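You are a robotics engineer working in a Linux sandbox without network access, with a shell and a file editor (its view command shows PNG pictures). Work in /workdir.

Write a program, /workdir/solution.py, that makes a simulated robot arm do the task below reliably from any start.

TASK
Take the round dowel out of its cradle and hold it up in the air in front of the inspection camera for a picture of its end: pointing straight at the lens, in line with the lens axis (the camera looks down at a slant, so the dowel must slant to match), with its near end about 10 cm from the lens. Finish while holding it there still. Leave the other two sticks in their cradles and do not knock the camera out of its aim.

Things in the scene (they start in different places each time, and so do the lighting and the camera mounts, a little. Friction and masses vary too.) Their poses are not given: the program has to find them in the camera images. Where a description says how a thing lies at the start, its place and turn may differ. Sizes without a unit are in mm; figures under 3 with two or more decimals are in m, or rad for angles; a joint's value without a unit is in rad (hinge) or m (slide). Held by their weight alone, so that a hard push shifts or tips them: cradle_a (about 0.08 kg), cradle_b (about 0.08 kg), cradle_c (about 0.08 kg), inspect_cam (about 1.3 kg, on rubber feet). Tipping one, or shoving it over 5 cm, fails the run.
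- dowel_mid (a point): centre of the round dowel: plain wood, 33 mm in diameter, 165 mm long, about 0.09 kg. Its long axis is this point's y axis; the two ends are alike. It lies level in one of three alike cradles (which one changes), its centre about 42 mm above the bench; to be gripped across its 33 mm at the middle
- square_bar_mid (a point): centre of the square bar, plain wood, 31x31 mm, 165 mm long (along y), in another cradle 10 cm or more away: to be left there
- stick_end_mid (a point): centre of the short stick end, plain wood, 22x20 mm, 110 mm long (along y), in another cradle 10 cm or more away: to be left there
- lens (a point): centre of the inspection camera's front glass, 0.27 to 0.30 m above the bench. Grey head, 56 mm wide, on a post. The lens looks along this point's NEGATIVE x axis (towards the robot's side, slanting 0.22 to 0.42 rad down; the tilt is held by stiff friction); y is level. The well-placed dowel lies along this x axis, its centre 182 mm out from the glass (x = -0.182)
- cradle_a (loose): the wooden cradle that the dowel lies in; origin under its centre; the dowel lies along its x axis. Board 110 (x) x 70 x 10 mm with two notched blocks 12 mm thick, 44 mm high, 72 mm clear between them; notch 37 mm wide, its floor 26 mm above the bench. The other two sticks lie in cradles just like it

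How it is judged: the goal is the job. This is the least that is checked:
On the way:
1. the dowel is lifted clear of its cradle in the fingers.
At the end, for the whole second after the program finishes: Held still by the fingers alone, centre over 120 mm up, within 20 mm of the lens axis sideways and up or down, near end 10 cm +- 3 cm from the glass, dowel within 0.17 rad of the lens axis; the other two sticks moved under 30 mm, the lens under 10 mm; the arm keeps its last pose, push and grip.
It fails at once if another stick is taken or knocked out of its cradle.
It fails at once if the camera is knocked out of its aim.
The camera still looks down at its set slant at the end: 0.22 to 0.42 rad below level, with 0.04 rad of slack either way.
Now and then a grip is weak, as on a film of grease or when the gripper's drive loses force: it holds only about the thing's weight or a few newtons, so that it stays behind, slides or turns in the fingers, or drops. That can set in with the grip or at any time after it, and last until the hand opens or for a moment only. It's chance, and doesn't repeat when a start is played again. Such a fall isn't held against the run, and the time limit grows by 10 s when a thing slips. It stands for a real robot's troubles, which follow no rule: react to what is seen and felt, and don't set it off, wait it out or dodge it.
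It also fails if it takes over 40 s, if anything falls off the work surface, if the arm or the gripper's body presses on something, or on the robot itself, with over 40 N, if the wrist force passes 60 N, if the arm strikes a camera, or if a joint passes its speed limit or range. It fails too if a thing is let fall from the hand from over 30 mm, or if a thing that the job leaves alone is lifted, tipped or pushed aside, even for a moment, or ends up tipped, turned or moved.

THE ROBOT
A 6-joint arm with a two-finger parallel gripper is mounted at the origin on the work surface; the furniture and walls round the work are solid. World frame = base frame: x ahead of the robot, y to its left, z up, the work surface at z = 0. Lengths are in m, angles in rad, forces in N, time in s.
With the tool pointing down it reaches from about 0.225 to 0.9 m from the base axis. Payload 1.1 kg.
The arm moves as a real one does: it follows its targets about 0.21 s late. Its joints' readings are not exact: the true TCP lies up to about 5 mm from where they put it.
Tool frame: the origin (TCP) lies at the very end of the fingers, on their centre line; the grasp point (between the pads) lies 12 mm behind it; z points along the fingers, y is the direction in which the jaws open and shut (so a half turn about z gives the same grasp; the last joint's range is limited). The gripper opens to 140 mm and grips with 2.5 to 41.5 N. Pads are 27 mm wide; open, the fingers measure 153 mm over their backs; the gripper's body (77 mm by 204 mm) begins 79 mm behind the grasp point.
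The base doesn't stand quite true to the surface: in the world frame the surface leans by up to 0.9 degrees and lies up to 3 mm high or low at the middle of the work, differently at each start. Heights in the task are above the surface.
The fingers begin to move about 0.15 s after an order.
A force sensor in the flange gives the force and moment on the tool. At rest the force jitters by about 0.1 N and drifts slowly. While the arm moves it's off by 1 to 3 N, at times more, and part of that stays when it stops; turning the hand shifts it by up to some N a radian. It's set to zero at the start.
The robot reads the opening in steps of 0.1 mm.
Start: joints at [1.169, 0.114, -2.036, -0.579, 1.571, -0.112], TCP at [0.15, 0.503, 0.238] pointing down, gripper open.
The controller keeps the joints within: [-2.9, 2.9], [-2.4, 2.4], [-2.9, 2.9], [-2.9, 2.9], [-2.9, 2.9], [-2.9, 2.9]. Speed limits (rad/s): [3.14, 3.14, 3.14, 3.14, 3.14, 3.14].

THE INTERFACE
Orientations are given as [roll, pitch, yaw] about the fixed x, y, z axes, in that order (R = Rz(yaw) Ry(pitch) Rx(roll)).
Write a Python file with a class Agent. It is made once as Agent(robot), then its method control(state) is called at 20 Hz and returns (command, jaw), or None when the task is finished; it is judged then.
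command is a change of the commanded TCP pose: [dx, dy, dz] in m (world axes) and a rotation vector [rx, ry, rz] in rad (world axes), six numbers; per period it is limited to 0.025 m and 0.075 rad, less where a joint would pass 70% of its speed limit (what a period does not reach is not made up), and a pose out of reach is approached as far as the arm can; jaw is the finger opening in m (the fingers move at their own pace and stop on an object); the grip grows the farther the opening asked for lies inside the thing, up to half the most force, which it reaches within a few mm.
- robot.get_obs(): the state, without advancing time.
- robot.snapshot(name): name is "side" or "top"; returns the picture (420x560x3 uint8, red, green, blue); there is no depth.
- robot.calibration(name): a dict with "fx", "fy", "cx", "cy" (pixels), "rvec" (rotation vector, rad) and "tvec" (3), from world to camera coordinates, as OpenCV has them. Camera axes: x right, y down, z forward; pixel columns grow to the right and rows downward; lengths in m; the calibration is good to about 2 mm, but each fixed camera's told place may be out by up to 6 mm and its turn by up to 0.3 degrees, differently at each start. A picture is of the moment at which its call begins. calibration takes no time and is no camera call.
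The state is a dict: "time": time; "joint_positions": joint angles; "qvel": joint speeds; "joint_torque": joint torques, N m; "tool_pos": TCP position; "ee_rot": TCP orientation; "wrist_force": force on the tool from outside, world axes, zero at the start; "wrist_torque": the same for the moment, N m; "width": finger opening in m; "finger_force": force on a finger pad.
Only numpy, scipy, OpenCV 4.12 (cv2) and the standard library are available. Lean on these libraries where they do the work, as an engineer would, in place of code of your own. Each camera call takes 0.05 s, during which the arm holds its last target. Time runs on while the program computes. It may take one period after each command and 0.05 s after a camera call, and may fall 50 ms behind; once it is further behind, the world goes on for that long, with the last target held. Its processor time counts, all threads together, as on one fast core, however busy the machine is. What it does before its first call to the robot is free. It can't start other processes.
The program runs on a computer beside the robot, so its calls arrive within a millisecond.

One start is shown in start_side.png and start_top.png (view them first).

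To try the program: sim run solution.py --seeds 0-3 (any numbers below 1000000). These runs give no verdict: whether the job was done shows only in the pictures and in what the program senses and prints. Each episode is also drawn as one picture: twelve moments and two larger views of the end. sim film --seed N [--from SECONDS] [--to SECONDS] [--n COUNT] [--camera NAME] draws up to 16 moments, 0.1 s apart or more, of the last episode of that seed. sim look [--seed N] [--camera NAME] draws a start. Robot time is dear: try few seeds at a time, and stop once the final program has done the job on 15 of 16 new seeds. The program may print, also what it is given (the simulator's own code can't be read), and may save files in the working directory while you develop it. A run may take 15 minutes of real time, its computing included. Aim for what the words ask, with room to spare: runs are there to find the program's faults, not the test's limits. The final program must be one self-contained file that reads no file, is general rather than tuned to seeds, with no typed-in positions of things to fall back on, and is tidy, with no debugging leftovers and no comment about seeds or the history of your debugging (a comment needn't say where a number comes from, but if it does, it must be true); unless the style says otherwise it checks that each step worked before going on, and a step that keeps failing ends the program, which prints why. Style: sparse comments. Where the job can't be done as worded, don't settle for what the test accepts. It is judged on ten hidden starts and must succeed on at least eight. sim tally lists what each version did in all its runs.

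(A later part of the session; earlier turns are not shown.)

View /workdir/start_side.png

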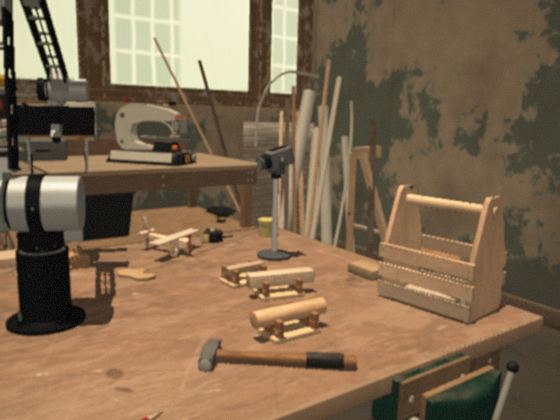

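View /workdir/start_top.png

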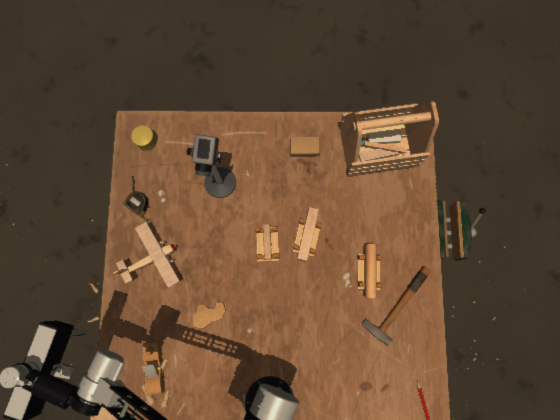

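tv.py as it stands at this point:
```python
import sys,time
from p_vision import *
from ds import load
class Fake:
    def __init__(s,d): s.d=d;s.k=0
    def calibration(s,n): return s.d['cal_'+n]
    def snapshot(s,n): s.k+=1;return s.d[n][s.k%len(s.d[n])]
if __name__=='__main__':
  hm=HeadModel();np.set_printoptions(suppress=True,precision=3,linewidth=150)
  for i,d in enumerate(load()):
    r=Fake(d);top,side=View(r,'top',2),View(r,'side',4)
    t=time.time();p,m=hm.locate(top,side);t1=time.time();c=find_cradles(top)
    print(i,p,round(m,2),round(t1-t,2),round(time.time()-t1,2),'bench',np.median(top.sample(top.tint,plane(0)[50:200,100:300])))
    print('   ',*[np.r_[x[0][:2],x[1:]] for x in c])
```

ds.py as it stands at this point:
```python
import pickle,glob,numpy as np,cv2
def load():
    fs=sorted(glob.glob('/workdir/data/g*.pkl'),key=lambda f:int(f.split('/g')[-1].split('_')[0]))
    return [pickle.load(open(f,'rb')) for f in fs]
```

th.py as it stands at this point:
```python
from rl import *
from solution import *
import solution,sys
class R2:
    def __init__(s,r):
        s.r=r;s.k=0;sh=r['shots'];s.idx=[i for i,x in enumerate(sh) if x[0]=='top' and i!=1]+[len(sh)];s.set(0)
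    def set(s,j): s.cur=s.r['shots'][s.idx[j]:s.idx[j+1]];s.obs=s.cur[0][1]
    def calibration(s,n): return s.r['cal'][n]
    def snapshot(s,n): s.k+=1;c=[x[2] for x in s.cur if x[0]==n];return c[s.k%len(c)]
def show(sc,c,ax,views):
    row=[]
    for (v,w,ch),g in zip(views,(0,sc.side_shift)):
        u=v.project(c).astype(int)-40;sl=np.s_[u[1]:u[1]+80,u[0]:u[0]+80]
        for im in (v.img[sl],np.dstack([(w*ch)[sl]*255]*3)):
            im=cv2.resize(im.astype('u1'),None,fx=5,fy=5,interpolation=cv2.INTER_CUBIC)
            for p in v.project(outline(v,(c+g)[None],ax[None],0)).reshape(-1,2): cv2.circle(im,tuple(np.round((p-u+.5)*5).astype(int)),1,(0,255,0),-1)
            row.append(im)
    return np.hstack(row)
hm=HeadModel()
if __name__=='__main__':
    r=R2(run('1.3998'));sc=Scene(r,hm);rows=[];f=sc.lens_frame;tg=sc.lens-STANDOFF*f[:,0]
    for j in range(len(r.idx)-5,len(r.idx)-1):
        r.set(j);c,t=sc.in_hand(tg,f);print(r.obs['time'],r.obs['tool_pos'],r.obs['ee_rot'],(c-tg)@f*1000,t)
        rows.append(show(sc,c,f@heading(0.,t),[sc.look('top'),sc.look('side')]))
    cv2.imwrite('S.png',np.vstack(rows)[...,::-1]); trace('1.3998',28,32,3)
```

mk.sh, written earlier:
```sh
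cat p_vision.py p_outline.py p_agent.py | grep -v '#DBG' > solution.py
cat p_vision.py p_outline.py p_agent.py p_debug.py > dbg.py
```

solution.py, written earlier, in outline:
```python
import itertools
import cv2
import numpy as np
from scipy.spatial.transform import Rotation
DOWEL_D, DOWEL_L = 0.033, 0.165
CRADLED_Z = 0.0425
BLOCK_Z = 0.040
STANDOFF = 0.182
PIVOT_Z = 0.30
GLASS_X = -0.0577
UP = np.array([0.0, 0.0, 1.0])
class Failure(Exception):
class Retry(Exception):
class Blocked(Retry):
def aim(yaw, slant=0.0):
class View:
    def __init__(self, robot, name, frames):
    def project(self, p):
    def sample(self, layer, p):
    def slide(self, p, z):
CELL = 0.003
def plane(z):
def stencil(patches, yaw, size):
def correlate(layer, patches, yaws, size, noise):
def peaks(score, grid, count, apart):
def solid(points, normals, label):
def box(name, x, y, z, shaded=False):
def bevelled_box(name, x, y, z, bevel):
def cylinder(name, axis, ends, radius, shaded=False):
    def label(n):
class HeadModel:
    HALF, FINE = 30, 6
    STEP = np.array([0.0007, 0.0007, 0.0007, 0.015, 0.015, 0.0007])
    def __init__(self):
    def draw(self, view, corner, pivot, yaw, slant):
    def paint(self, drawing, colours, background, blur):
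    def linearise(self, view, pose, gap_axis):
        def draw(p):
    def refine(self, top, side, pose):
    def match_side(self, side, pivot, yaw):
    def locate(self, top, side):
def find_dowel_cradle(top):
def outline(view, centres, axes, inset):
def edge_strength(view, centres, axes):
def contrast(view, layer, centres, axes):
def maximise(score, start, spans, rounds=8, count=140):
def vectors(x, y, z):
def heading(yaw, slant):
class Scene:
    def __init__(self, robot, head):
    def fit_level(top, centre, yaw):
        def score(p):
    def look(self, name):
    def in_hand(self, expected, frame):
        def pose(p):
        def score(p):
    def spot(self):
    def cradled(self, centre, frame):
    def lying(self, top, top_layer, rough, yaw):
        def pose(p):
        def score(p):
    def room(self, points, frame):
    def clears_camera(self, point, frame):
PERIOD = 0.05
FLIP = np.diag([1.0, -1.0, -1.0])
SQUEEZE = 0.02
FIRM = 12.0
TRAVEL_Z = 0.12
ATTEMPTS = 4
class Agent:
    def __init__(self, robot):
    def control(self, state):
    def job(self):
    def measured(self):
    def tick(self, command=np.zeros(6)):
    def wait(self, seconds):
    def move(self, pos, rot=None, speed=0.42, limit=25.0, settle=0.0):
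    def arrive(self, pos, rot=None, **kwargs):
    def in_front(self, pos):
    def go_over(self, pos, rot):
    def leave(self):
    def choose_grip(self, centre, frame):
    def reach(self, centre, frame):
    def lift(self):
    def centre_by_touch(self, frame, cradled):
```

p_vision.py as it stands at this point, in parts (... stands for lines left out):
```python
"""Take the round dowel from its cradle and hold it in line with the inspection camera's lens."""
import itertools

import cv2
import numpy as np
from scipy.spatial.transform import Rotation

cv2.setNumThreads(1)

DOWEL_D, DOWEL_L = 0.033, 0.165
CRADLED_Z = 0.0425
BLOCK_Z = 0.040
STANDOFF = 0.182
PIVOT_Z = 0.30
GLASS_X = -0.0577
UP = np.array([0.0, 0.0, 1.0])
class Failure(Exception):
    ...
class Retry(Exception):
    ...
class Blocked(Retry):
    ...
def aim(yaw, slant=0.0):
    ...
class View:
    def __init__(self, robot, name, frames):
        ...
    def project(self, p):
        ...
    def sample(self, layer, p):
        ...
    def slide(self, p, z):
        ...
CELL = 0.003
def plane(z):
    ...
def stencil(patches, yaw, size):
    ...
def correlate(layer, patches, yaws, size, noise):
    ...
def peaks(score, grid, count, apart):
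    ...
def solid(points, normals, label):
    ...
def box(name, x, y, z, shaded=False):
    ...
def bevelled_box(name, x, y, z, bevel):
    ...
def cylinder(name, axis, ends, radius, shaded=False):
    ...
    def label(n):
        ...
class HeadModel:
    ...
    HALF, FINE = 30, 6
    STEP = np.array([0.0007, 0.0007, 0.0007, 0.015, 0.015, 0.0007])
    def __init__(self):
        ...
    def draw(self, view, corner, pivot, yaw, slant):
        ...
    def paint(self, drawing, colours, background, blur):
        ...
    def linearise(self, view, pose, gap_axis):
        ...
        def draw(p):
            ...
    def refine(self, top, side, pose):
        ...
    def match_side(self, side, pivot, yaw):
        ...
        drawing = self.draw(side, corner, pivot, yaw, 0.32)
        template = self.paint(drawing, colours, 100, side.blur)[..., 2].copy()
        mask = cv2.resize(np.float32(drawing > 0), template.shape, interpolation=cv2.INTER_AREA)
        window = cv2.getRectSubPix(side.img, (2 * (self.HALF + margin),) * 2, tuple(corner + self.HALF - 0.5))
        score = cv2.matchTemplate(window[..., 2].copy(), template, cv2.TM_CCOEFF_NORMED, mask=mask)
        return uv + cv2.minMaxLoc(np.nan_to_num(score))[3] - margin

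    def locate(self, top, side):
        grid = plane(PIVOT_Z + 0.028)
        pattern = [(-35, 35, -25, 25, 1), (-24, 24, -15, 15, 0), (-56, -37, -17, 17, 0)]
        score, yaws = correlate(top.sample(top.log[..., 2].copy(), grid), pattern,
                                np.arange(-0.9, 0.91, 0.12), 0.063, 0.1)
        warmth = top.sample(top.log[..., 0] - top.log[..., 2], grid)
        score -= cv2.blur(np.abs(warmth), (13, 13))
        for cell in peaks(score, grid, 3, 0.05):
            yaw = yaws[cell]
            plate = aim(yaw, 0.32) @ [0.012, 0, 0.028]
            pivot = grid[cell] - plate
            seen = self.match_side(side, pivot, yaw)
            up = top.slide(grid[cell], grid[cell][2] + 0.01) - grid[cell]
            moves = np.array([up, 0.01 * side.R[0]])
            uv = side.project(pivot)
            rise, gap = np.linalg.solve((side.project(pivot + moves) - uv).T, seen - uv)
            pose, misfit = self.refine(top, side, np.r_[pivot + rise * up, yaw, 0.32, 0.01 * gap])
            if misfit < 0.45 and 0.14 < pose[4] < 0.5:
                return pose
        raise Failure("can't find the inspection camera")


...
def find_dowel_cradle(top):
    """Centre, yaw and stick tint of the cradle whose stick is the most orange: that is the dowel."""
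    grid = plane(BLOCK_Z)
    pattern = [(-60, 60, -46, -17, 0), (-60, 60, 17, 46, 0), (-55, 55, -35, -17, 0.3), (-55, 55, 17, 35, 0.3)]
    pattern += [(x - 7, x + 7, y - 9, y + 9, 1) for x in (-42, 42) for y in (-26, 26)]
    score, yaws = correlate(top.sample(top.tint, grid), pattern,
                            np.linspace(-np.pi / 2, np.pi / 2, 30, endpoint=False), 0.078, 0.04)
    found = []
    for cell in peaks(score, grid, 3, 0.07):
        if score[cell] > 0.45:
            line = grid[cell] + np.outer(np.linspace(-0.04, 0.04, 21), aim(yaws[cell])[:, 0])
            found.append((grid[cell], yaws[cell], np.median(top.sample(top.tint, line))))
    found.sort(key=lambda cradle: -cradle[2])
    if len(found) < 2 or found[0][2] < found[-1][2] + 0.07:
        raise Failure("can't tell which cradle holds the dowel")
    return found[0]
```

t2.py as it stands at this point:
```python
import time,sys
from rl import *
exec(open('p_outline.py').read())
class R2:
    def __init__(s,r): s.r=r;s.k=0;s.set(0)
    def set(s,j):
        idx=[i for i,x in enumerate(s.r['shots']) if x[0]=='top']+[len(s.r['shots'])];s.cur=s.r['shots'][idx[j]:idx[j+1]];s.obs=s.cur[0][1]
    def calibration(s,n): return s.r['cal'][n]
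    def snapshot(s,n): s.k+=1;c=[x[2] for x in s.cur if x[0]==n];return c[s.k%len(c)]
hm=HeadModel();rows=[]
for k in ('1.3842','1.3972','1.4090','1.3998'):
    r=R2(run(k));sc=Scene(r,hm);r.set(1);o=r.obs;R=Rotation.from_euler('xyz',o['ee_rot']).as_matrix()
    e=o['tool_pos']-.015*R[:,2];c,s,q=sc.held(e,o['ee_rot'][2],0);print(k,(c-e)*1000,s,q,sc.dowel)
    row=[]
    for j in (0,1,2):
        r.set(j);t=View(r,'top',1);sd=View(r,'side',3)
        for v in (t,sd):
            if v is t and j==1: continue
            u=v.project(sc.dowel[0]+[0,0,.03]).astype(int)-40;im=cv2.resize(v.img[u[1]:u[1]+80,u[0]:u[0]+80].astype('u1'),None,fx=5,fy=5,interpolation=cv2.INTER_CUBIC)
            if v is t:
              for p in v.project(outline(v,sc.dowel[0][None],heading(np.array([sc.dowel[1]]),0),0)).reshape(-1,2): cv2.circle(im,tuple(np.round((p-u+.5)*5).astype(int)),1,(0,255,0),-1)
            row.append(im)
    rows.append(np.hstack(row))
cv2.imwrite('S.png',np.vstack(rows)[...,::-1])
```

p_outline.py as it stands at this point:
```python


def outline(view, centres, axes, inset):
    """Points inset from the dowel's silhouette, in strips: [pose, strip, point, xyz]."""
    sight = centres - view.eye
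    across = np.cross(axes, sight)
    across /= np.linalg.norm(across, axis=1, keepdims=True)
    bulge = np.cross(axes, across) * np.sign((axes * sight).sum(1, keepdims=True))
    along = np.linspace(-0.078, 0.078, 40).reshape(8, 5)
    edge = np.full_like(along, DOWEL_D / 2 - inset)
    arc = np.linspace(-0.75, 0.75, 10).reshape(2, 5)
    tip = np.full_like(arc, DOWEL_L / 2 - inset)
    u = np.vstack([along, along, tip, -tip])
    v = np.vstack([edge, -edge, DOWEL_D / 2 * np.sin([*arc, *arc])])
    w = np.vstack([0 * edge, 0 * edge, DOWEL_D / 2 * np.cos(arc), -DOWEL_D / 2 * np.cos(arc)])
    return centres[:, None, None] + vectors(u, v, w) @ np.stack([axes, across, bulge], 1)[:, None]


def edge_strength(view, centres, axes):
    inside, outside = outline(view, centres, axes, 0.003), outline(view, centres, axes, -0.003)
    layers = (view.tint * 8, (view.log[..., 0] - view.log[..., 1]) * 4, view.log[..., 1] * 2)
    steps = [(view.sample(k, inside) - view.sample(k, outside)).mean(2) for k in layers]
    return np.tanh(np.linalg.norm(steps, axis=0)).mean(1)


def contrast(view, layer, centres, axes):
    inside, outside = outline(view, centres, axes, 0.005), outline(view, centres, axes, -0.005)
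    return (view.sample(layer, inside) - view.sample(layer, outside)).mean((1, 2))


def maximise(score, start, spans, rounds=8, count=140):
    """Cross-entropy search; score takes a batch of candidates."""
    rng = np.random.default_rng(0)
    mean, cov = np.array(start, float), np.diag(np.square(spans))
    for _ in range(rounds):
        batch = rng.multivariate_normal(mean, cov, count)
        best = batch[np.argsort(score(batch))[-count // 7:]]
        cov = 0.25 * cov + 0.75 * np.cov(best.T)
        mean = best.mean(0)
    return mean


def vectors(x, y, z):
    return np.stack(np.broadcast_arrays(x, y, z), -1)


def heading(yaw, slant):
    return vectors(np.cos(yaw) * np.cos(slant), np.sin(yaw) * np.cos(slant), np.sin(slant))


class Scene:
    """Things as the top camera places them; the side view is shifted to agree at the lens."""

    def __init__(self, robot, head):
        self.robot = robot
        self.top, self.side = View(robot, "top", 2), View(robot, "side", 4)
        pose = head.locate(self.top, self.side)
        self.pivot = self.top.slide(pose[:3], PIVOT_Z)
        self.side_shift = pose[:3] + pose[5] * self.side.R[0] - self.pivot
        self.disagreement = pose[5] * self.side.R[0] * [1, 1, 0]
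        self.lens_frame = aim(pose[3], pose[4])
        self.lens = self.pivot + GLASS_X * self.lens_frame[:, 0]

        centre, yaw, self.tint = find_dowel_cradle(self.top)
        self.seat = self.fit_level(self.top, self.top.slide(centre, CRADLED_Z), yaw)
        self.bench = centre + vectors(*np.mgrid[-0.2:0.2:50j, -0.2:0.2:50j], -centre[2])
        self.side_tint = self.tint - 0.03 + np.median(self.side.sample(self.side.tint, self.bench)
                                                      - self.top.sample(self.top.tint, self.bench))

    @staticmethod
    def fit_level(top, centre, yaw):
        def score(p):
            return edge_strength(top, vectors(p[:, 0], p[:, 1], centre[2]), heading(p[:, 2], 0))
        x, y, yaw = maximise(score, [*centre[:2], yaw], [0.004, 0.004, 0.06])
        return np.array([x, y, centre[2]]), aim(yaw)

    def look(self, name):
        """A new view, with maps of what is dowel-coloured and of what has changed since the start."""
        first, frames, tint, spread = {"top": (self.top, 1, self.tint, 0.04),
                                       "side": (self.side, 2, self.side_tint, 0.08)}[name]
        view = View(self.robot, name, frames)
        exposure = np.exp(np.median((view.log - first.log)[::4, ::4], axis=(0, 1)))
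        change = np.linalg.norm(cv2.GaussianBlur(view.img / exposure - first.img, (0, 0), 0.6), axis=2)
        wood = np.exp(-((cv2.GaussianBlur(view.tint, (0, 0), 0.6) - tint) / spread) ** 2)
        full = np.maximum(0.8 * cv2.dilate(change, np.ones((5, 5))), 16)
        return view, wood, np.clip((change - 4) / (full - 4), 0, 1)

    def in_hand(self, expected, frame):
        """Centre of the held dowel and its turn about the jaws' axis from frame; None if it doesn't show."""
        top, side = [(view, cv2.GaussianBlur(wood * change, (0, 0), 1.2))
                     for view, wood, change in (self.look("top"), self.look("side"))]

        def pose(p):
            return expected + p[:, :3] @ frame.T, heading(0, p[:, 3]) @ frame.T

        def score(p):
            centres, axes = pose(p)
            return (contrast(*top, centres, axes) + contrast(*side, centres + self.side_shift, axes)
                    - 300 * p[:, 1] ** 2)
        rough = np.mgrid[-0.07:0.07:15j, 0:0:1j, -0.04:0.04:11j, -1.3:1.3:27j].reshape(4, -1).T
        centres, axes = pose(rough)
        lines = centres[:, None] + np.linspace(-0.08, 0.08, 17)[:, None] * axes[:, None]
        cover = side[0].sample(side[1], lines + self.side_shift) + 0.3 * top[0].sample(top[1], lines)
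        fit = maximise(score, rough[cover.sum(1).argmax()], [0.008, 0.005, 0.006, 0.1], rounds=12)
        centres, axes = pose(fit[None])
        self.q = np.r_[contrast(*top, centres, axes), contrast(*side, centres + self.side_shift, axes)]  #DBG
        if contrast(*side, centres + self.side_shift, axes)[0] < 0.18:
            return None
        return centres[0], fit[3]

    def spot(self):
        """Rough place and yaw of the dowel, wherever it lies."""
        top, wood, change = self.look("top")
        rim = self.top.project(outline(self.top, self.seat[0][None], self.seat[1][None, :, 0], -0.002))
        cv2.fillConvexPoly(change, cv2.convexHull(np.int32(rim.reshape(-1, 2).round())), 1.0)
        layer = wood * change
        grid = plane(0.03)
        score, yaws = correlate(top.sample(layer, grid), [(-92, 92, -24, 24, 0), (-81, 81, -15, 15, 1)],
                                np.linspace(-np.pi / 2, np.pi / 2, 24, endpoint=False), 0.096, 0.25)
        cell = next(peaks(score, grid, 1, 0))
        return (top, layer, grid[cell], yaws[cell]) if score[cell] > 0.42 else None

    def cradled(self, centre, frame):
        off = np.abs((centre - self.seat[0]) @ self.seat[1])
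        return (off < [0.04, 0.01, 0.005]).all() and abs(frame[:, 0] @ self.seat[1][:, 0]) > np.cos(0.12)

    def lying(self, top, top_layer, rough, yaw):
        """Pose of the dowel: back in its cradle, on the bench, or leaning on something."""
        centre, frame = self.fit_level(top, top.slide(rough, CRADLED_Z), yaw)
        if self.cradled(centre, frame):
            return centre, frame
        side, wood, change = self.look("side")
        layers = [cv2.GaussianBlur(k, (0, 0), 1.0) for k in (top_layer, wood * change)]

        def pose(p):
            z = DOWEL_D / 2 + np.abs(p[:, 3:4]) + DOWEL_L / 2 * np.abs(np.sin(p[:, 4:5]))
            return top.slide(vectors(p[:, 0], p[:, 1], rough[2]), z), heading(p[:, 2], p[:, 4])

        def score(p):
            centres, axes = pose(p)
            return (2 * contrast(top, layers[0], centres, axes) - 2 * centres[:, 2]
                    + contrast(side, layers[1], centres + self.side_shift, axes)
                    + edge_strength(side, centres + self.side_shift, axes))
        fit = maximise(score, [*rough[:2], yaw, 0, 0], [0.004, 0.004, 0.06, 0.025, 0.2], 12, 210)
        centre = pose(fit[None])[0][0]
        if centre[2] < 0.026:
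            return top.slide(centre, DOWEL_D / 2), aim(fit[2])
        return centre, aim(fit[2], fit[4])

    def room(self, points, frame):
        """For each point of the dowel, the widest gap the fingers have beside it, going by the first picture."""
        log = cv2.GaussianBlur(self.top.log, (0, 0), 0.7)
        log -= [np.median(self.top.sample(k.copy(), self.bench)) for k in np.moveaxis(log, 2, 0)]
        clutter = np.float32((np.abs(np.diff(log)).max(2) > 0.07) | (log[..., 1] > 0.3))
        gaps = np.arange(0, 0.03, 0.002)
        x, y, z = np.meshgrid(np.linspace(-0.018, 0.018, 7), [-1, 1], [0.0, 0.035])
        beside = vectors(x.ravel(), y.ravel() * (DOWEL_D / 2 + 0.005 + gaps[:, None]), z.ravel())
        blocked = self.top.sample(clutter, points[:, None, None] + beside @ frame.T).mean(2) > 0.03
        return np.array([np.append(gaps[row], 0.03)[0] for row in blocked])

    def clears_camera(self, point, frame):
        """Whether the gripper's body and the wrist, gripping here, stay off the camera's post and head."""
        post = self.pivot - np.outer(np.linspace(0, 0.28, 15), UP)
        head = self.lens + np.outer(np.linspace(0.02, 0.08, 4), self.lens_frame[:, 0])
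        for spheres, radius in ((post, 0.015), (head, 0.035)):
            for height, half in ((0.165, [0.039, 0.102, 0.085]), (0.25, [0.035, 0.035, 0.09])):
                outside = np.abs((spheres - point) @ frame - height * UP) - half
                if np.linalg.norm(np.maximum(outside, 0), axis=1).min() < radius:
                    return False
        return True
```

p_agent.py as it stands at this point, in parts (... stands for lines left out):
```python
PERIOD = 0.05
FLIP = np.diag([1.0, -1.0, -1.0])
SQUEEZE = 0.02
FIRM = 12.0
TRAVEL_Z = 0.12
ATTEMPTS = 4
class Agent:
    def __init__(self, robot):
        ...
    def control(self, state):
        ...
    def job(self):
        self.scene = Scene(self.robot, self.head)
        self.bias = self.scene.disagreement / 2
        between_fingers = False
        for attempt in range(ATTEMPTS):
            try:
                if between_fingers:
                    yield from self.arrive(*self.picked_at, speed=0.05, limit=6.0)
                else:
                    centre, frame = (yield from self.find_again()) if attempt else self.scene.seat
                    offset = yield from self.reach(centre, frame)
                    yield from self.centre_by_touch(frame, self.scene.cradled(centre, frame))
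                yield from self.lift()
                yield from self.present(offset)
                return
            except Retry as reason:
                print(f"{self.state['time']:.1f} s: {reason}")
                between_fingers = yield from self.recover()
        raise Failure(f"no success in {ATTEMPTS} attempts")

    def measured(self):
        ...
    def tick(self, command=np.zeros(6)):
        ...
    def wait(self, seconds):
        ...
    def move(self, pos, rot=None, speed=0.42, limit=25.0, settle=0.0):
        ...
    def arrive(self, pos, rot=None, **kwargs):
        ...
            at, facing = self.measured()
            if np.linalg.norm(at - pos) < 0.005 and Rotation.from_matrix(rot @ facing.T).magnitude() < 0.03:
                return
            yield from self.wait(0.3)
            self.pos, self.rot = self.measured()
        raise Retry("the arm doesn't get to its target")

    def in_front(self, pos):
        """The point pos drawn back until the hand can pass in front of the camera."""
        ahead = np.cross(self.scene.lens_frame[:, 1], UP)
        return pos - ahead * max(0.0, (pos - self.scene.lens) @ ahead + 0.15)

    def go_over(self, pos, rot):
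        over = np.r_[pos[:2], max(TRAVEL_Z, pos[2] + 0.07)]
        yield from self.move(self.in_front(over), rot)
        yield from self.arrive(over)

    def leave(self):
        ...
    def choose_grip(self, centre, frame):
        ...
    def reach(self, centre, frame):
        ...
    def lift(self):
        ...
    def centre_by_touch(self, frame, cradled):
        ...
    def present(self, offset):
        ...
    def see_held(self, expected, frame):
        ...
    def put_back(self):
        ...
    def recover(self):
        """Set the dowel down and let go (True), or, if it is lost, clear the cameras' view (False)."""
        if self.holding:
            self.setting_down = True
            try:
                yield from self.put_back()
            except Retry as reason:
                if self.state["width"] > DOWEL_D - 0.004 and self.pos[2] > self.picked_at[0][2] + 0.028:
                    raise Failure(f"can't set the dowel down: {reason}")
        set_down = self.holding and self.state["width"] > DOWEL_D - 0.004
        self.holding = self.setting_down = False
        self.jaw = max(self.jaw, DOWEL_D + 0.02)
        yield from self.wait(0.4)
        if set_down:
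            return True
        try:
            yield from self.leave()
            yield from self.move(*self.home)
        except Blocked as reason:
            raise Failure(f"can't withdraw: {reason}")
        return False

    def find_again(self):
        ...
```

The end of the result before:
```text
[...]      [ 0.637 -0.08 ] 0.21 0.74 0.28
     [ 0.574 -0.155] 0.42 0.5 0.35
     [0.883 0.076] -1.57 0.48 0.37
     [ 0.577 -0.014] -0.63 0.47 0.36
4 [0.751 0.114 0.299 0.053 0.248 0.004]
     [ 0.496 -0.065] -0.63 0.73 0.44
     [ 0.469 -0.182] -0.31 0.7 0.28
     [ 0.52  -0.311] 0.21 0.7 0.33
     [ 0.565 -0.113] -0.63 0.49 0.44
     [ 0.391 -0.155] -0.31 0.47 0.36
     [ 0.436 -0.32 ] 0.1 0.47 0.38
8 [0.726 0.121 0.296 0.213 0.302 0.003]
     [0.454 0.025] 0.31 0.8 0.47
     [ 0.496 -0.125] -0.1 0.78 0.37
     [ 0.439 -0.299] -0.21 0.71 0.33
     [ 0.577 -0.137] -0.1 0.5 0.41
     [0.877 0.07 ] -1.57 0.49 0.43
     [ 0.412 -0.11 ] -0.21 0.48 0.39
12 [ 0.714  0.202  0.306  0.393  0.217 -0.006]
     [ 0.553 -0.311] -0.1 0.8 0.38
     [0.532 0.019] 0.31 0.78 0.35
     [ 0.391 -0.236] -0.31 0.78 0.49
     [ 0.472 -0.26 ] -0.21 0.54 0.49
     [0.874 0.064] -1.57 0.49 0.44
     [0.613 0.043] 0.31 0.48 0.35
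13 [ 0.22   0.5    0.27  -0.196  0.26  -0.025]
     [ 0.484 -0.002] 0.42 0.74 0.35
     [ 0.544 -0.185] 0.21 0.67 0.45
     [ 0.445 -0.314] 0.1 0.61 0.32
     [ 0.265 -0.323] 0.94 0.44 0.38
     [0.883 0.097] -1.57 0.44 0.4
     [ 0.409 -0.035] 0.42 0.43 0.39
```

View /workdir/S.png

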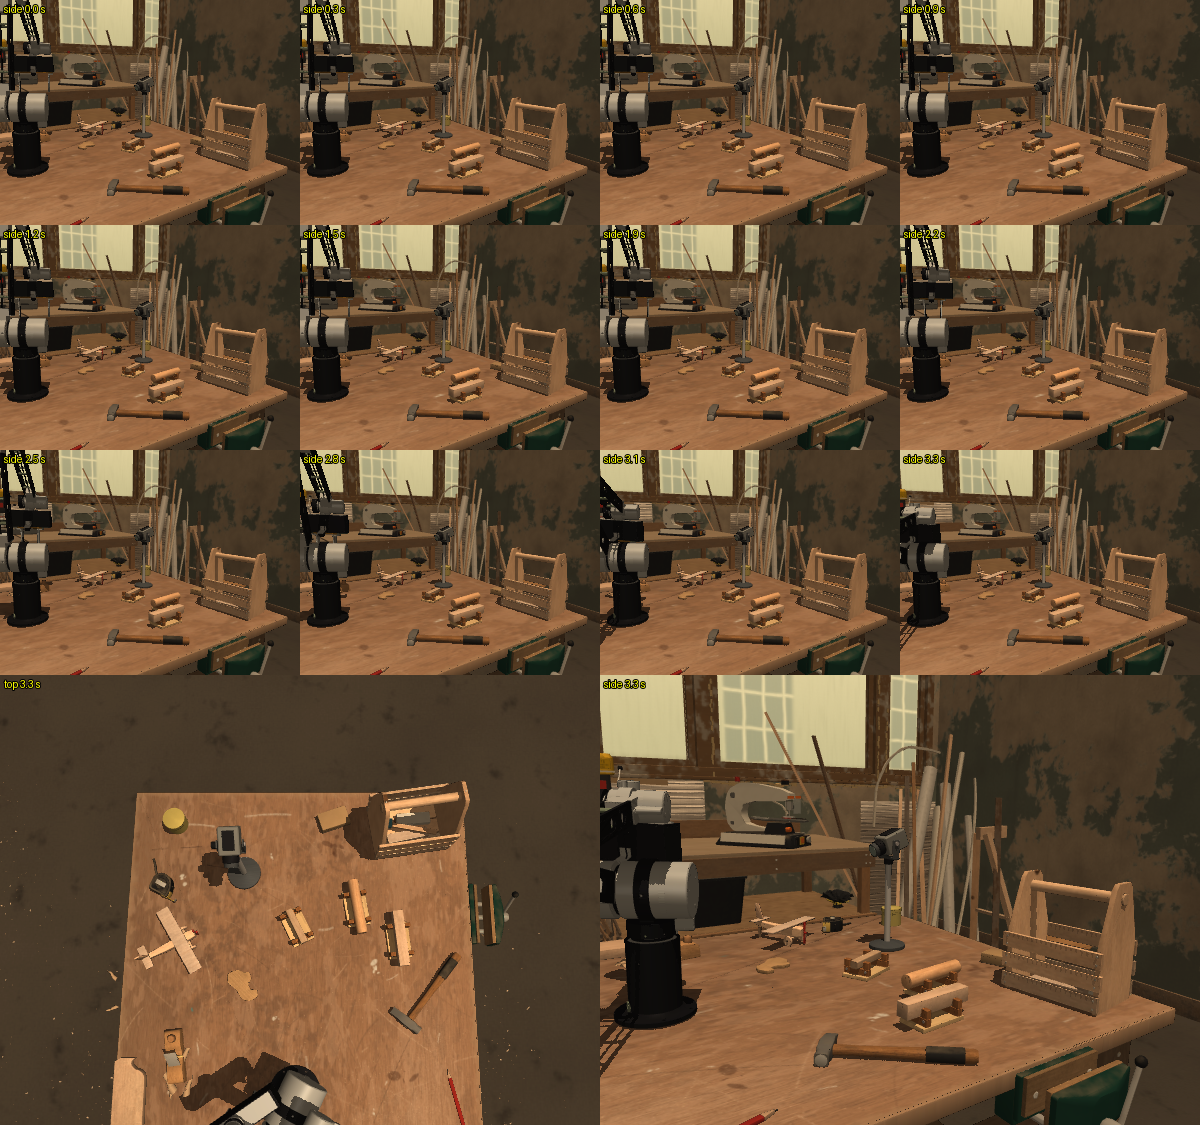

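```bash
cd /workdir; cat > t7.py <<'E'
from solution import *
from tv import Fake
from ds import load
np.set_printoptions(suppress=True,precision=2,linewidth=200)
for i,d in enumerate(load()):
    top=View(Fake(d),'top',2);grid = plane(PIVOT_Z + 0.028)
    pattern = [(-35, 35, -25, 25, 1), (-24, 24, -15, 15, 0), (-56, -37, -17, 17, 0)]
    s0, yaws = correlate(top.sample(top.log[..., 2].copy(), grid), pattern,np.arange(-0.9, 0.91, 0.12), 0.063, 0.1)
    w=cv2.blur(np.abs(top.sample(top.log[..., 0] - top.log[..., 2], grid)), (13, 13))
    print(i,*[np.r_[grid[c][:2],yaws[c],s0[c],w[c]] for c in peaks(s0-w,grid,4,.05)])
E
python3 t7.py
```

```text
0 [0.68 0.18 0.3  0.88 0.1 ] [ 0.23  0.49 -0.3   0.66  0.07] [ 0.17  0.51 -0.42  0.54  0.08] [ 0.1   0.5  -0.66  0.49  0.04]
1 [0.79 0.11 0.06 0.87 0.13] [ 0.22  0.49 -0.3   0.65  0.1 ] [ 0.17  0.51 -0.3   0.56  0.12] [ 0.1   0.5  -0.9   0.49  0.2 ]
2 [ 0.75  0.05 -0.06  0.84  0.15] [ 0.22  0.49 -0.3   0.63  0.08] [ 0.18  0.51 -0.3   0.55  0.07] [ 0.1   0.5  -0.66  0.47  0.06]
3 [ 0.69  0.23 -0.06  0.88  0.09] [ 0.22  0.48 -0.3   0.65  0.07] [ 0.17  0.5  -0.3   0.53  0.07] [ 0.1   0.48 -0.9   0.52  0.09]
4 [0.75 0.12 0.06 0.87 0.13] [ 0.22  0.49 -0.3   0.67  0.08] [ 0.17  0.51 -0.3   0.58  0.08] [ 0.1   0.49 -0.9   0.52  0.06]
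5 [ 0.74 -0.01  0.42  0.81  0.22] [ 0.22  0.49 -0.3   0.65  0.08] [ 0.18  0.51 -0.3   0.54  0.07] [ 0.1   0.49 -0.66  0.49  0.08]
6 [0.71 0.27 0.18 0.88 0.2 ] [ 0.22  0.49 -0.3   0.66  0.07] [ 0.1   0.49 -0.9   0.54  0.06] [ 0.17  0.5  -0.3   0.55  0.07]
7 [0.75 0.17 0.18 0.81 0.11] [ 0.22  0.49 -0.3   0.66  0.08] [ 0.17  0.5  -0.3   0.55  0.09] [ 0.1   0.49 -0.9   0.55  0.09]
8 [0.73 0.12 0.18 0.85 0.18] [ 0.22  0.49 -0.3   0.67  0.06] [ 0.17  0.5  -0.3   0.58  0.06] [ 0.1   0.48 -0.9   0.51  0.09]
9 [ 0.74  0.21 -0.06  0.88  0.12] [ 0.23  0.49 -0.3   0.68  0.07] [ 0.18  0.51 -0.3   0.57  0.08] [ 0.15  0.44 -0.54  0.58  0.17]
10 [0.75 0.15 0.06 0.89 0.24] [ 0.22  0.49 -0.3   0.63  0.07] [ 0.17  0.51 -0.3   0.56  0.09] [ 0.1   0.49 -0.9   0.53  0.1 ]
11 [0.77 0.16 0.42 0.85 0.04] [ 0.21  0.49 -0.3   0.68  0.09] [ 0.16  0.51 -0.3   0.53  0.1 ] [ 0.1   0.49 -0.9   0.49  0.09]
12 [0.72 0.21 0.42 0.79 0.22] [ 0.22  0.48 -0.3   0.67  0.1 ] [ 0.17  0.49 -0.3   0.59  0.1 ] [ 0.1   0.47 -0.9   0.51  0.14]
13 [ 0.22  0.49 -0.3   0.64  0.07] [0.66 0.17 0.06 0.9  0.36] [ 0.18  0.5  -0.3   0.55  0.09] [ 0.1   0.49 -0.54  0.38  0.05]
```

```bash
cd /workdir; python3 - <<'E'
s=open('p_vision.py').read()
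s=s.replace("def locate(self, top, side):","def locate(self, top, side, hand):")
s=s.replace("        score -= cv2.blur(np.abs(warmth), (13, 13))\n","""        score -= np.maximum(cv2.blur(warmth, (13, 13)) - 0.45, 0)
        # Parts of the arm, grey and black too, are ruled out by where they are.
        for place, radius in ((hand, 0.22), (np.zeros(3), 0.4)):
            score[np.linalg.norm((grid - place)[..., :2], axis=2) < radius] = -1
""")
s=s.replace("if misfit < 0.45 and 0.14 < pose[4] < 0.5:","if misfit < 0.4 and 0.14 < pose[4] < 0.5 and abs(pose[2] - PIVOT_Z) < 0.025 and abs(pose[5]) < 0.03:")
s=s.replace("peaks(score, grid, 3, 0.07)","peaks(score, grid, 3, 0.09)")
s=s.replace("""np.linspace(-0.04, 0.04, 21), aim(yaws[cell])[:, 0])
            found.append((grid[cell], yaws[cell], np.median(top.sample(top.tint, line))))""","""np.linspace(-0.07, 0.07, 35), aim(yaws[cell])[:, 0])
            found.append((grid[cell], yaws[cell], np.percentile(top.sample(top.tint, line), 35)))""")
open('p_vision.py','w').write(s)
s=open('p_outline.py').read()
s=s.replace("def __init__(self, robot, head):","def __init__(self, robot, head, hand):").replace("head.locate(self.top, self.side)","head.locate(self.top, self.side, hand)")
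open('p_outline.py','w').write(s)
s=open('p_agent.py').read()
s=s.replace("Scene(self.robot, self.head)","Scene(self.robot, self.head, self.pos)")
s=s.replace('''    def in_front(self''','''    def travel(self, pos, rot):
        """Long move, by way of a point farther out if the straight line passes near the base."""
        line = np.linspace(self.pos, pos, 21)
        radii = np.hypot(line[:, 0], line[:, 1])
        k = radii.argmin()
        if radii[k] < min(0.29, radii[0] - 0.02, radii[-1] - 0.02):
            ends = Rotation.from_matrix([self.rot, rot])
            yield from self.move(line[k] * [0.34 / radii[k], 0.34 / radii[k], 1], Slerp([0, 20], ends)(k).as_matrix())
        yield from self.move(pos, rot)

    def in_front(self''')
s=s.replace("yield from self.move(self.in_front(over), rot)","yield from self.travel(self.in_front(over), rot)").replace("self.move(*self.home)","self.travel(*self.home)")
open('p_agent.py','w').write(s)
s=open('p_vision.py').read().replace("import Rotation","import Rotation, Slerp");open('p_vision.py','w').write(s)
E
sh mk.sh; mkdir -p looks; for s in $(seq 300 359); do f=$(sim look --seed $s --camera top | sed 's/picture: //'); [ -f "$f" ] && mv $f looks/$s.png || { echo "$f"; break; }; done; ls looks | wc -l
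cat > t7.py <<'E'
from solution import *
from tv import Fake
from ds import load
import glob,solution,inspect
np.set_printoptions(suppress=True,precision=2,linewidth=200)
D=load();hm=HeadModel();hand=np.array([.15,.503,.238])
src=inspect.getsource(solution.find_dowel_cradle).replace("    found = []","    found = [];global SC;SC=[score[c] for c in peaks(score,grid,4,.09)]").replace("return found[0]","return found");exec(src)
src=inspect.getsource(HeadModel.locate).split("        for cell in peaks")[0].replace("    def locate(self, top, side, hand)","def hs(top,hand)")+"        return [(grid[c][:2],score[c]) for c in peaks(score,grid,2,.05)]";exec(src)
for i,d in enumerate(D):
    r=Fake(d);sc=Scene(r,hm,hand);print(i,sc.lens.round(3),sc.seat[0].round(3),round(float(sc.tint),3))
for f in sorted(glob.glob('looks/*')):
    top=View(Fake(dict(cal_top=D[2]['cal_top'],top=[cv2.imread(f)[...,::-1]])),'top',1)
    h=hs(top,hand);c=find_dowel_cradle(top);print(f[6:9],h[0][0],np.array([h[0][1],h[1][1]]),'cradles',np.array(SC),'tints',np.array([x[2] for x in c]),c[0][0][:2])
E
OPENBLAS_NUM_THREADS=1 python3 t7.py
```

```text
60
0 [0.63 0.17 0.28] [ 0.48 -0.16  0.04] 0.42
1 [0.73 0.11 0.28] [ 0.57 -0.12  0.04] 0.483
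2 [0.69 0.05 0.29] [ 0.54 -0.03  0.04] 0.444
3 [0.64 0.23 0.28] [ 0.45 -0.07  0.04] 0.394
4 [0.69 0.11 0.29] [ 0.5  -0.07  0.04] 0.441
5 [ 0.69 -0.03  0.29] [ 0.54 -0.26  0.04] 0.472
6 [0.65 0.26 0.28] [ 0.6  -0.19  0.04] 0.394
7 [0.7  0.15 0.28] [ 0.56 -0.21  0.04] 0.422
8 [0.67 0.11 0.28] [0.45 0.02 0.04] 0.469
9 [0.68 0.22 0.28] [ 0.43 -0.34  0.04] 0.435
10 [0.69 0.15 0.28] [ 0.49 -0.27  0.04] 0.44
11 [0.72 0.14 0.28] [0.56 0.06 0.04] 0.418
12 [0.67 0.18 0.29] [ 0.4  -0.24  0.04] 0.485
13 [0.6  0.16 0.28] [ 0.55 -0.19  0.04] 0.448
300 [0.74 0.07] [0.87 0.44] cradles [0.76 0.74 0.73 0.44] tints [0.46 0.36 0.33] [ 0.39 -0.1 ]
301 [0.7 0.1] [0.88 0.46] cradles [0.82 0.78 0.76 0.48] tints [0.45 0.34 0.31] [ 0.54 -0.34]
302 [0.79 0.12] [0.81 0.5 ] cradles [0.83 0.79 0.78 0.52] tints [0.49 0.39 0.29] [ 0.52 -0.16]
303 [0.67 0.  ] [0.87 0.52] cradles [0.83 0.83 0.78 0.49] tints [0.4  0.3  0.26] [ 0.53 -0.29]
304 [0.65 0.09] [0.91 0.47] cradles [0.77 0.75 0.66 0.44] tints [0.43 0.33 0.3 ] [ 0.58 -0.17]
305 [0.76 0.12] [0.89 0.49] cradles [0.81 0.8  0.68 0.46] tints [0.38 0.28 0.24] [ 0.48 -0.18]
306 [0.71 0.28] [0.87 0.47] cradles [0.82 0.78 0.77 0.44] tints [0.46 0.36 0.33] [0.52 0.1 ]
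307 [0.72 0.18] [0.86 0.41] cradles [0.77 0.74 0.67 0.46] tints [0.44 0.34 0.3 ] [ 0.57 -0.22]
308 [0.7  0.04] [0.87 0.45] cradles [0.81 0.75 0.69 0.51] tints [0.47 0.37 0.33] [ 0.6  -0.09]
309 [0.76 0.1 ] [0.83 0.47] cradles [0.86 0.84 0.71 0.45] tints [0.47 0.36 0.33] [ 0.55 -0.12]
310 [0.68 0.25] [0.83 0.48] cradles [0.82 0.78 0.62 0.47] tints [0.44 0.33 0.3 ] [ 0.56 -0.02]
311 [ 0.73 -0.  ] [0.88 0.48] cradles [0.82 0.78 0.71 0.45] tints [0.42 0.31 0.28] [0.53 0.12]
312 [0.7  0.13] [0.8  0.47] cradles [0.84 0.82 0.65 0.48] tints [0.39 0.28 0.25] [ 0.39 -0.25]
313 [0.79 0.05] [0.83 0.45] cradles [0.81 0.79 0.78 0.45] tints [0.42 0.31 0.28] [ 0.51 -0.05]
314 [0.76 0.06] [0.83 0.47] cradles [0.79 0.76 0.75 0.44] tints [0.43 0.33 0.3 ] [ 0.57 -0.31]
315 [0.74 0.23] [0.79 0.43] cradles [0.81 0.8  0.65 0.48] tints [0.48 0.37 0.34] [ 0.43 -0.04]
316 [0.72 0.15] [0.86 0.54] cradles [0.77 0.77 0.61 0.46] tints [0.43 0.33 0.3 ] [0.47 0.06]
317 [0.65 0.19] [0.87 0.42] cradles [0.8  0.8  0.69 0.46] tints [0.48 0.37 0.34] [ 0.42 -0.02]
318 [0.77 0.18] [0.86 0.53] cradles [0.72 0.72 0.64 0.5 ] tints [0.36 0.26 0.22] [0.57 0.14]
319 [0.7  0.07] [0.84 0.45] cradles [0.83 0.82 0.63 0.46] tints [0.43 0.33 0.29] [ 0.52 -0.23]
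320 [0.75 0.16] [0.84 0.44] cradles [0.82 0.74 0.71 0.49] tints [0.47 0.36 0.33] [ 0.41 -0.29]
321 [0.68 0.13] [0.85 0.4 ] cradles [0.82 0.79 0.77 0.46] tints [0.45 0.34 0.31] [ 0.59 -0.08]
322 [0.69 0.19] [0.8  0.43] cradles [0.77 0.77 0.68 0.48] tints [0.49 0.38 0.35] [0.48 0.09]
323 [0.75 0.29] [0.83 0.42] cradles [0.81 0.78 0.61 0.45] tints [0.43 0.33 0.29] [ 0.53 -0.09]
324 [0.72 0.17] [0.87 0.5 ] cradles [0.8  0.78 0.76 0.48] tints [0.46 0.35 0.25] [0.42 0.12]
325 [0.69 0.08] [0.88 0.49] cradles [0.85 0.8  0.78 0.46] tints [0.42 0.32 0.29] [ 0.44 -0.19]
326 [0.75 0.23] [0.84 0.47] cradles [0.8  0.78 0.77 0.47] tints [0.44 0.34 0.3 ] [ 0.39 -0.18]
327 [0.77 0.03] [0.86 0.45] cradles [0.83 0.8  0.63 0.45] tints [0.4  0.29 0.26] [0.61 0.03]
328 [0.73 0.04] [0.84 0.49] cradles [0.84 0.76 0.71 0.46] tints [0.46 0.35 0.31] [ 0.46 -0.36]
329 [0.68 0.09] [0.86 0.39] cradles [0.75 0.73 0.7  0.46] tints [0.45 0.35 0.31] [ 0.47 -0.17]
330 [0.79 0.1 ] [0.83 0.45] cradles [0.84 0.76 0.76 0.46] tints [0.49 0.39 0.35] [ 0.53 -0.24]
331 [0.69 0.11] [0.88 0.5 ] cradles [0.82 0.75 0.75 0.46] tints [0.39 0.29 0.26] [ 0.45 -0.36]
332 [0.75 0.03] [0.87 0.5 ] cradles [0.8  0.79 0.71 0.44] tints [0.41 0.3  0.27] [0.51 0.11]
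333 [0.68 0.27] [0.87 0.44] cradles [0.7  0.7  0.61 0.44] tints [0.47 0.37 0.34] [ 0.59 -0.14]
334 [0.76 0.11] [0.83 0.52] cradles [0.78 0.75 0.69 0.45] tints [0.39 0.29 0.25] [ 0.42 -0.1 ]
335 [0.7  0.29] [0.84 0.53] cradles [0.78 0.78 0.78 0.46] tints [0.39 0.29 0.26] [ 0.52 -0.1 ]
336 [0.74 0.03] [0.85 0.47] cradles [0.82 0.8  0.8  0.45] tints [0.4  0.3  0.26] [ 0.5  -0.31]
337 [ 0.76 -0.02] [0.83 0.51] cradles [0.79 0.77 0.77 0.49] tints [0.46 0.36 0.32] [ 0.38 -0.31]
338 [0.75 0.23] [0.8  0.45] cradles [0.84 0.83 0.77 0.47] tints [0.42 0.31 0.27] [0.6  0.04]
339 [0.68 0.23] [0.85 0.45] cradles [0.78 0.74 0.64 0.5 ] tints [0.45 0.35 0.27] [ 0.44 -0.07]
340 [0.7  0.07] [0.86 0.5 ] cradles [0.75 0.75 0.72 0.47] tints [0.39 0.3  0.26] [ 0.53 -0.1 ]
341 [ 0.72 -0.03] [0.87 0.4 ] cradles [0.82 0.79 0.77 0.45] tints [0.44 0.34 0.31] [ 0.55 -0.37]
342 [0.78 0.06] [0.85 0.49] cradles [0.79 0.78 0.77 0.45] tints [0.41 0.31 0.27] [ 0.61 -0.35]
343 [0.72 0.12] [0.88 0.51] cradles [0.8  0.79 0.76 0.46] tints [0.38 0.28 0.24] [0.56 0.06]
344 [0.69 0.06] [0.88 0.52] cradles [0.76 0.76 0.73 0.52] tints [0.38 0.29 0.25] [ 0.58 -0.17]
345 [0.77 0.19] [0.83 0.45] cradles [0.84 0.82 0.75 0.47] tints [0.46 0.34 0.31] [0.57 0.13]
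346 [0.75 0.06] [0.85 0.46] cradles [0.8  0.76 0.63 0.45] tints [0.42 0.32 0.29] [0.43 0.08]
347 [ 0.68 -0.05] [0.89 0.44] cradles [0.82 0.81 0.73 0.48] tints [0.43 0.32 0.28] [0.42 0.09]
348 [0.7  0.11] [0.86 0.54] cradles [0.84 0.83 0.66 0.45] tints [0.4  0.29 0.26] [ 0.47 -0.03]
349 [0.72 0.19] [0.87 0.43] cradles [0.8  0.75 0.67 0.48] tints [0.47 0.35 0.32] [0.48 0.1 ]
350 [0.71 0.25] [0.9  0.46] cradles [0.78 0.78 0.75 0.47] tints [0.42 0.32 0.28] [ 0.5  -0.13]
351 [0.74 0.13] [0.87 0.47] cradles [0.78 0.77 0.74 0.47] tints [0.4  0.3  0.27] [ 0.58 -0.02]
352 [0.77 0.27] [0.87 0.5 ] cradles [0.76 0.73 0.65 0.47] tints [0.41 0.31 0.28] [ 0.49 -0.08]
353 [0.72 0.15] [0.86 0.49] cradles [0.85 0.84 0.72 0.47] tints [0.37 0.26 0.23] [0.43 0.14]
354 [0.69 0.23] [0.85 0.45] cradles [0.79 0.77 0.67 0.46] tints [0.47 0.36 0.34] [ 0.45 -0.35]
355 [0.73 0.17] [0.87 0.46] cradles [0.77 0.76 0.6  0.47] tints [0.37 0.27 0.24] [ 0.51 -0.1 ]
356 [0.78 0.25] [0.84 0.46] cradles [0.87 0.81 0.81 0.49] tints [0.46 0.36 0.32] [ 0.46 -0.38]
357 [0.7  0.21] [0.84 0.45] cradles [0.78 0.76 0.69 0.46] tints [0.4  0.3  0.27] [ 0.52 -0.23]
358 [0.69 0.22] [0.84 0.42] cradles [0.74 0.72 0.64 0.46] tints [0.47 0.37 0.34] [0.51 0.01]
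359 [0.68 0.2 ] [0.82 0.44] cradles [0.85 0.78 0.75 0.47] tints [0.44 0.34 0.31] [ 0.55 -0.19]
```

```bash
cd /workdir; sed -i '/^for i,d in enumerate(D)/,$d' t7.py; sed -i 's/(grid\[c\]\[:2\],score\[c\])/(grid[c][:2],score[c],yaws[c])/' t7.py; cat >> t7.py <<'E'
out=[]
for f in sorted(glob.glob('looks/*')):
    top=View(Fake(dict(cal_top=D[2]['cal_top'],top=[cv2.imread(f)[...,::-1]])),'top',1)
    h=hs(top,hand)[0];A=aim(h[2],.32);piv=np.r_[h[0]-.004*A[:2,0],.3]
    P=piv+np.outer(np.linspace(-.045,.03,6),A[:,0])
    for k,c in enumerate(find_dowel_cradle(top)):
        o=np.abs((P-c[0])@aim(c[1]))[:,:2]-[.039,.102];out.append((round(np.linalg.norm(np.maximum(o,0),axis=1).min()-.035,3),f[6:9],k,c[0][:2].round(2),round(c[1],2)))
out.sort(key=lambda x:x[0]);print(*out[:8],sep='\n');print(*[o for o in out if o[2]==0][:3],sep='\n')
E
python3 t7.py; sim run solution.py --seeds 210 | grep -v 'printed\|drawn'; sim run solution.py --seeds 212 | grep -v 'printed\|drawn'; sim run solution.py --seeds 342 | grep -v 'printed'
```

```text
(np.float64(-0.021), '321', 2, array([0.57, 0.03]), np.float64(-0.1))
(np.float64(0.007), '308', 0, array([ 0.6 , -0.09]), np.float64(-0.31))
(np.float64(0.016), '347', 1, array([ 0.52, -0.16]), np.float64(-0.31))
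(np.float64(0.02), '340', 2, array([0.55, 0.01]), np.float64(-0.1))
(np.float64(0.037), '348', 1, array([0.54, 0.11]), np.float64(0.1))
(np.float64(0.041), '330', 1, array([0.63, 0.09]), np.float64(-0.21))
(np.float64(0.044), '327', 0, array([0.61, 0.03]), np.float64(0.1))
(np.float64(0.053), '343', 0, array([0.56, 0.06]), np.float64(0.1))
(np.float64(0.007), '308', 0, array([ 0.6 , -0.09]), np.float64(-0.31))
(np.float64(0.044), '327', 0, array([0.61, 0.03]), np.float64(0.1))
(np.float64(0.053), '343', 0, array([0.56, 0.06]), np.float64(0.1))
seed 210: ran (14.75 s, 1.05 s of it while the program computed)
  peaks (forces smoothed over 0.04 s; joint_speed as a share of its limit): {'wrist_N': 1.19, 'joint_speed': 0.43}
    Holding still, as seen 1.3 mm and 0.002 rad from the ideal pose.
1 run
seed 212: ran (15.52 s, 1.07 s of it while the program computed)
  peaks (forces smoothed over 0.04 s; joint_speed as a share of its limit): {'wrist_N': 1.24, 'joint_speed': 0.37}
    Holding still, as seen 1.7 mm and 0.012 rad from the ideal pose.
1 run
seed 342: ran (15.38 s, 1.13 s of it while the program computed)
  peaks (forces smoothed over 0.04 s; joint_speed as a share of its limit): {'wrist_N': 1.48, 'joint_speed': 0.35}
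    Holding still, as seen 1.0 mm and 0.003 rad from the ideal pose.
seed 342 drawn, picture: /workdir/pics/film_67_342.png
1 run
```

```bash
cd /workdir; cat > t8.py <<'E'
from th import *
r=R2(run('1.3998'));sc=Scene(r,hm,np.array([.15,.5,.24]));r.set(len(r.idx)-2);v=View(r,'side',2);o=r.obs
R=Rotation.from_euler('xyz',o['ee_rot']).as_matrix()
u=v.project(o['tool_pos']).astype(int)-[80,120];im=cv2.resize((255*(v.img[u[1]:u[1]+140,u[0]:u[0]+150]/255)**.6).astype('u1'),None,fx=7,fy=7,interpolation=cv2.INTER_CUBIC)
for h in (.091,.14,.16,.18):
    P=np.array([[x,y,-h] for x,y in((-.0385,-.102),(.0385,-.102),(.0385,.102),(-.0385,.102))])@R.T+o['tool_pos']+sc.side_shift
    cv2.polylines(im,[np.int32((v.project(P)-u+.5)*7)],True,(0,255,0),1)
cv2.imwrite('S.png',im[...,::-1])
E
python3 t8.py
```

View /workdir/S.png

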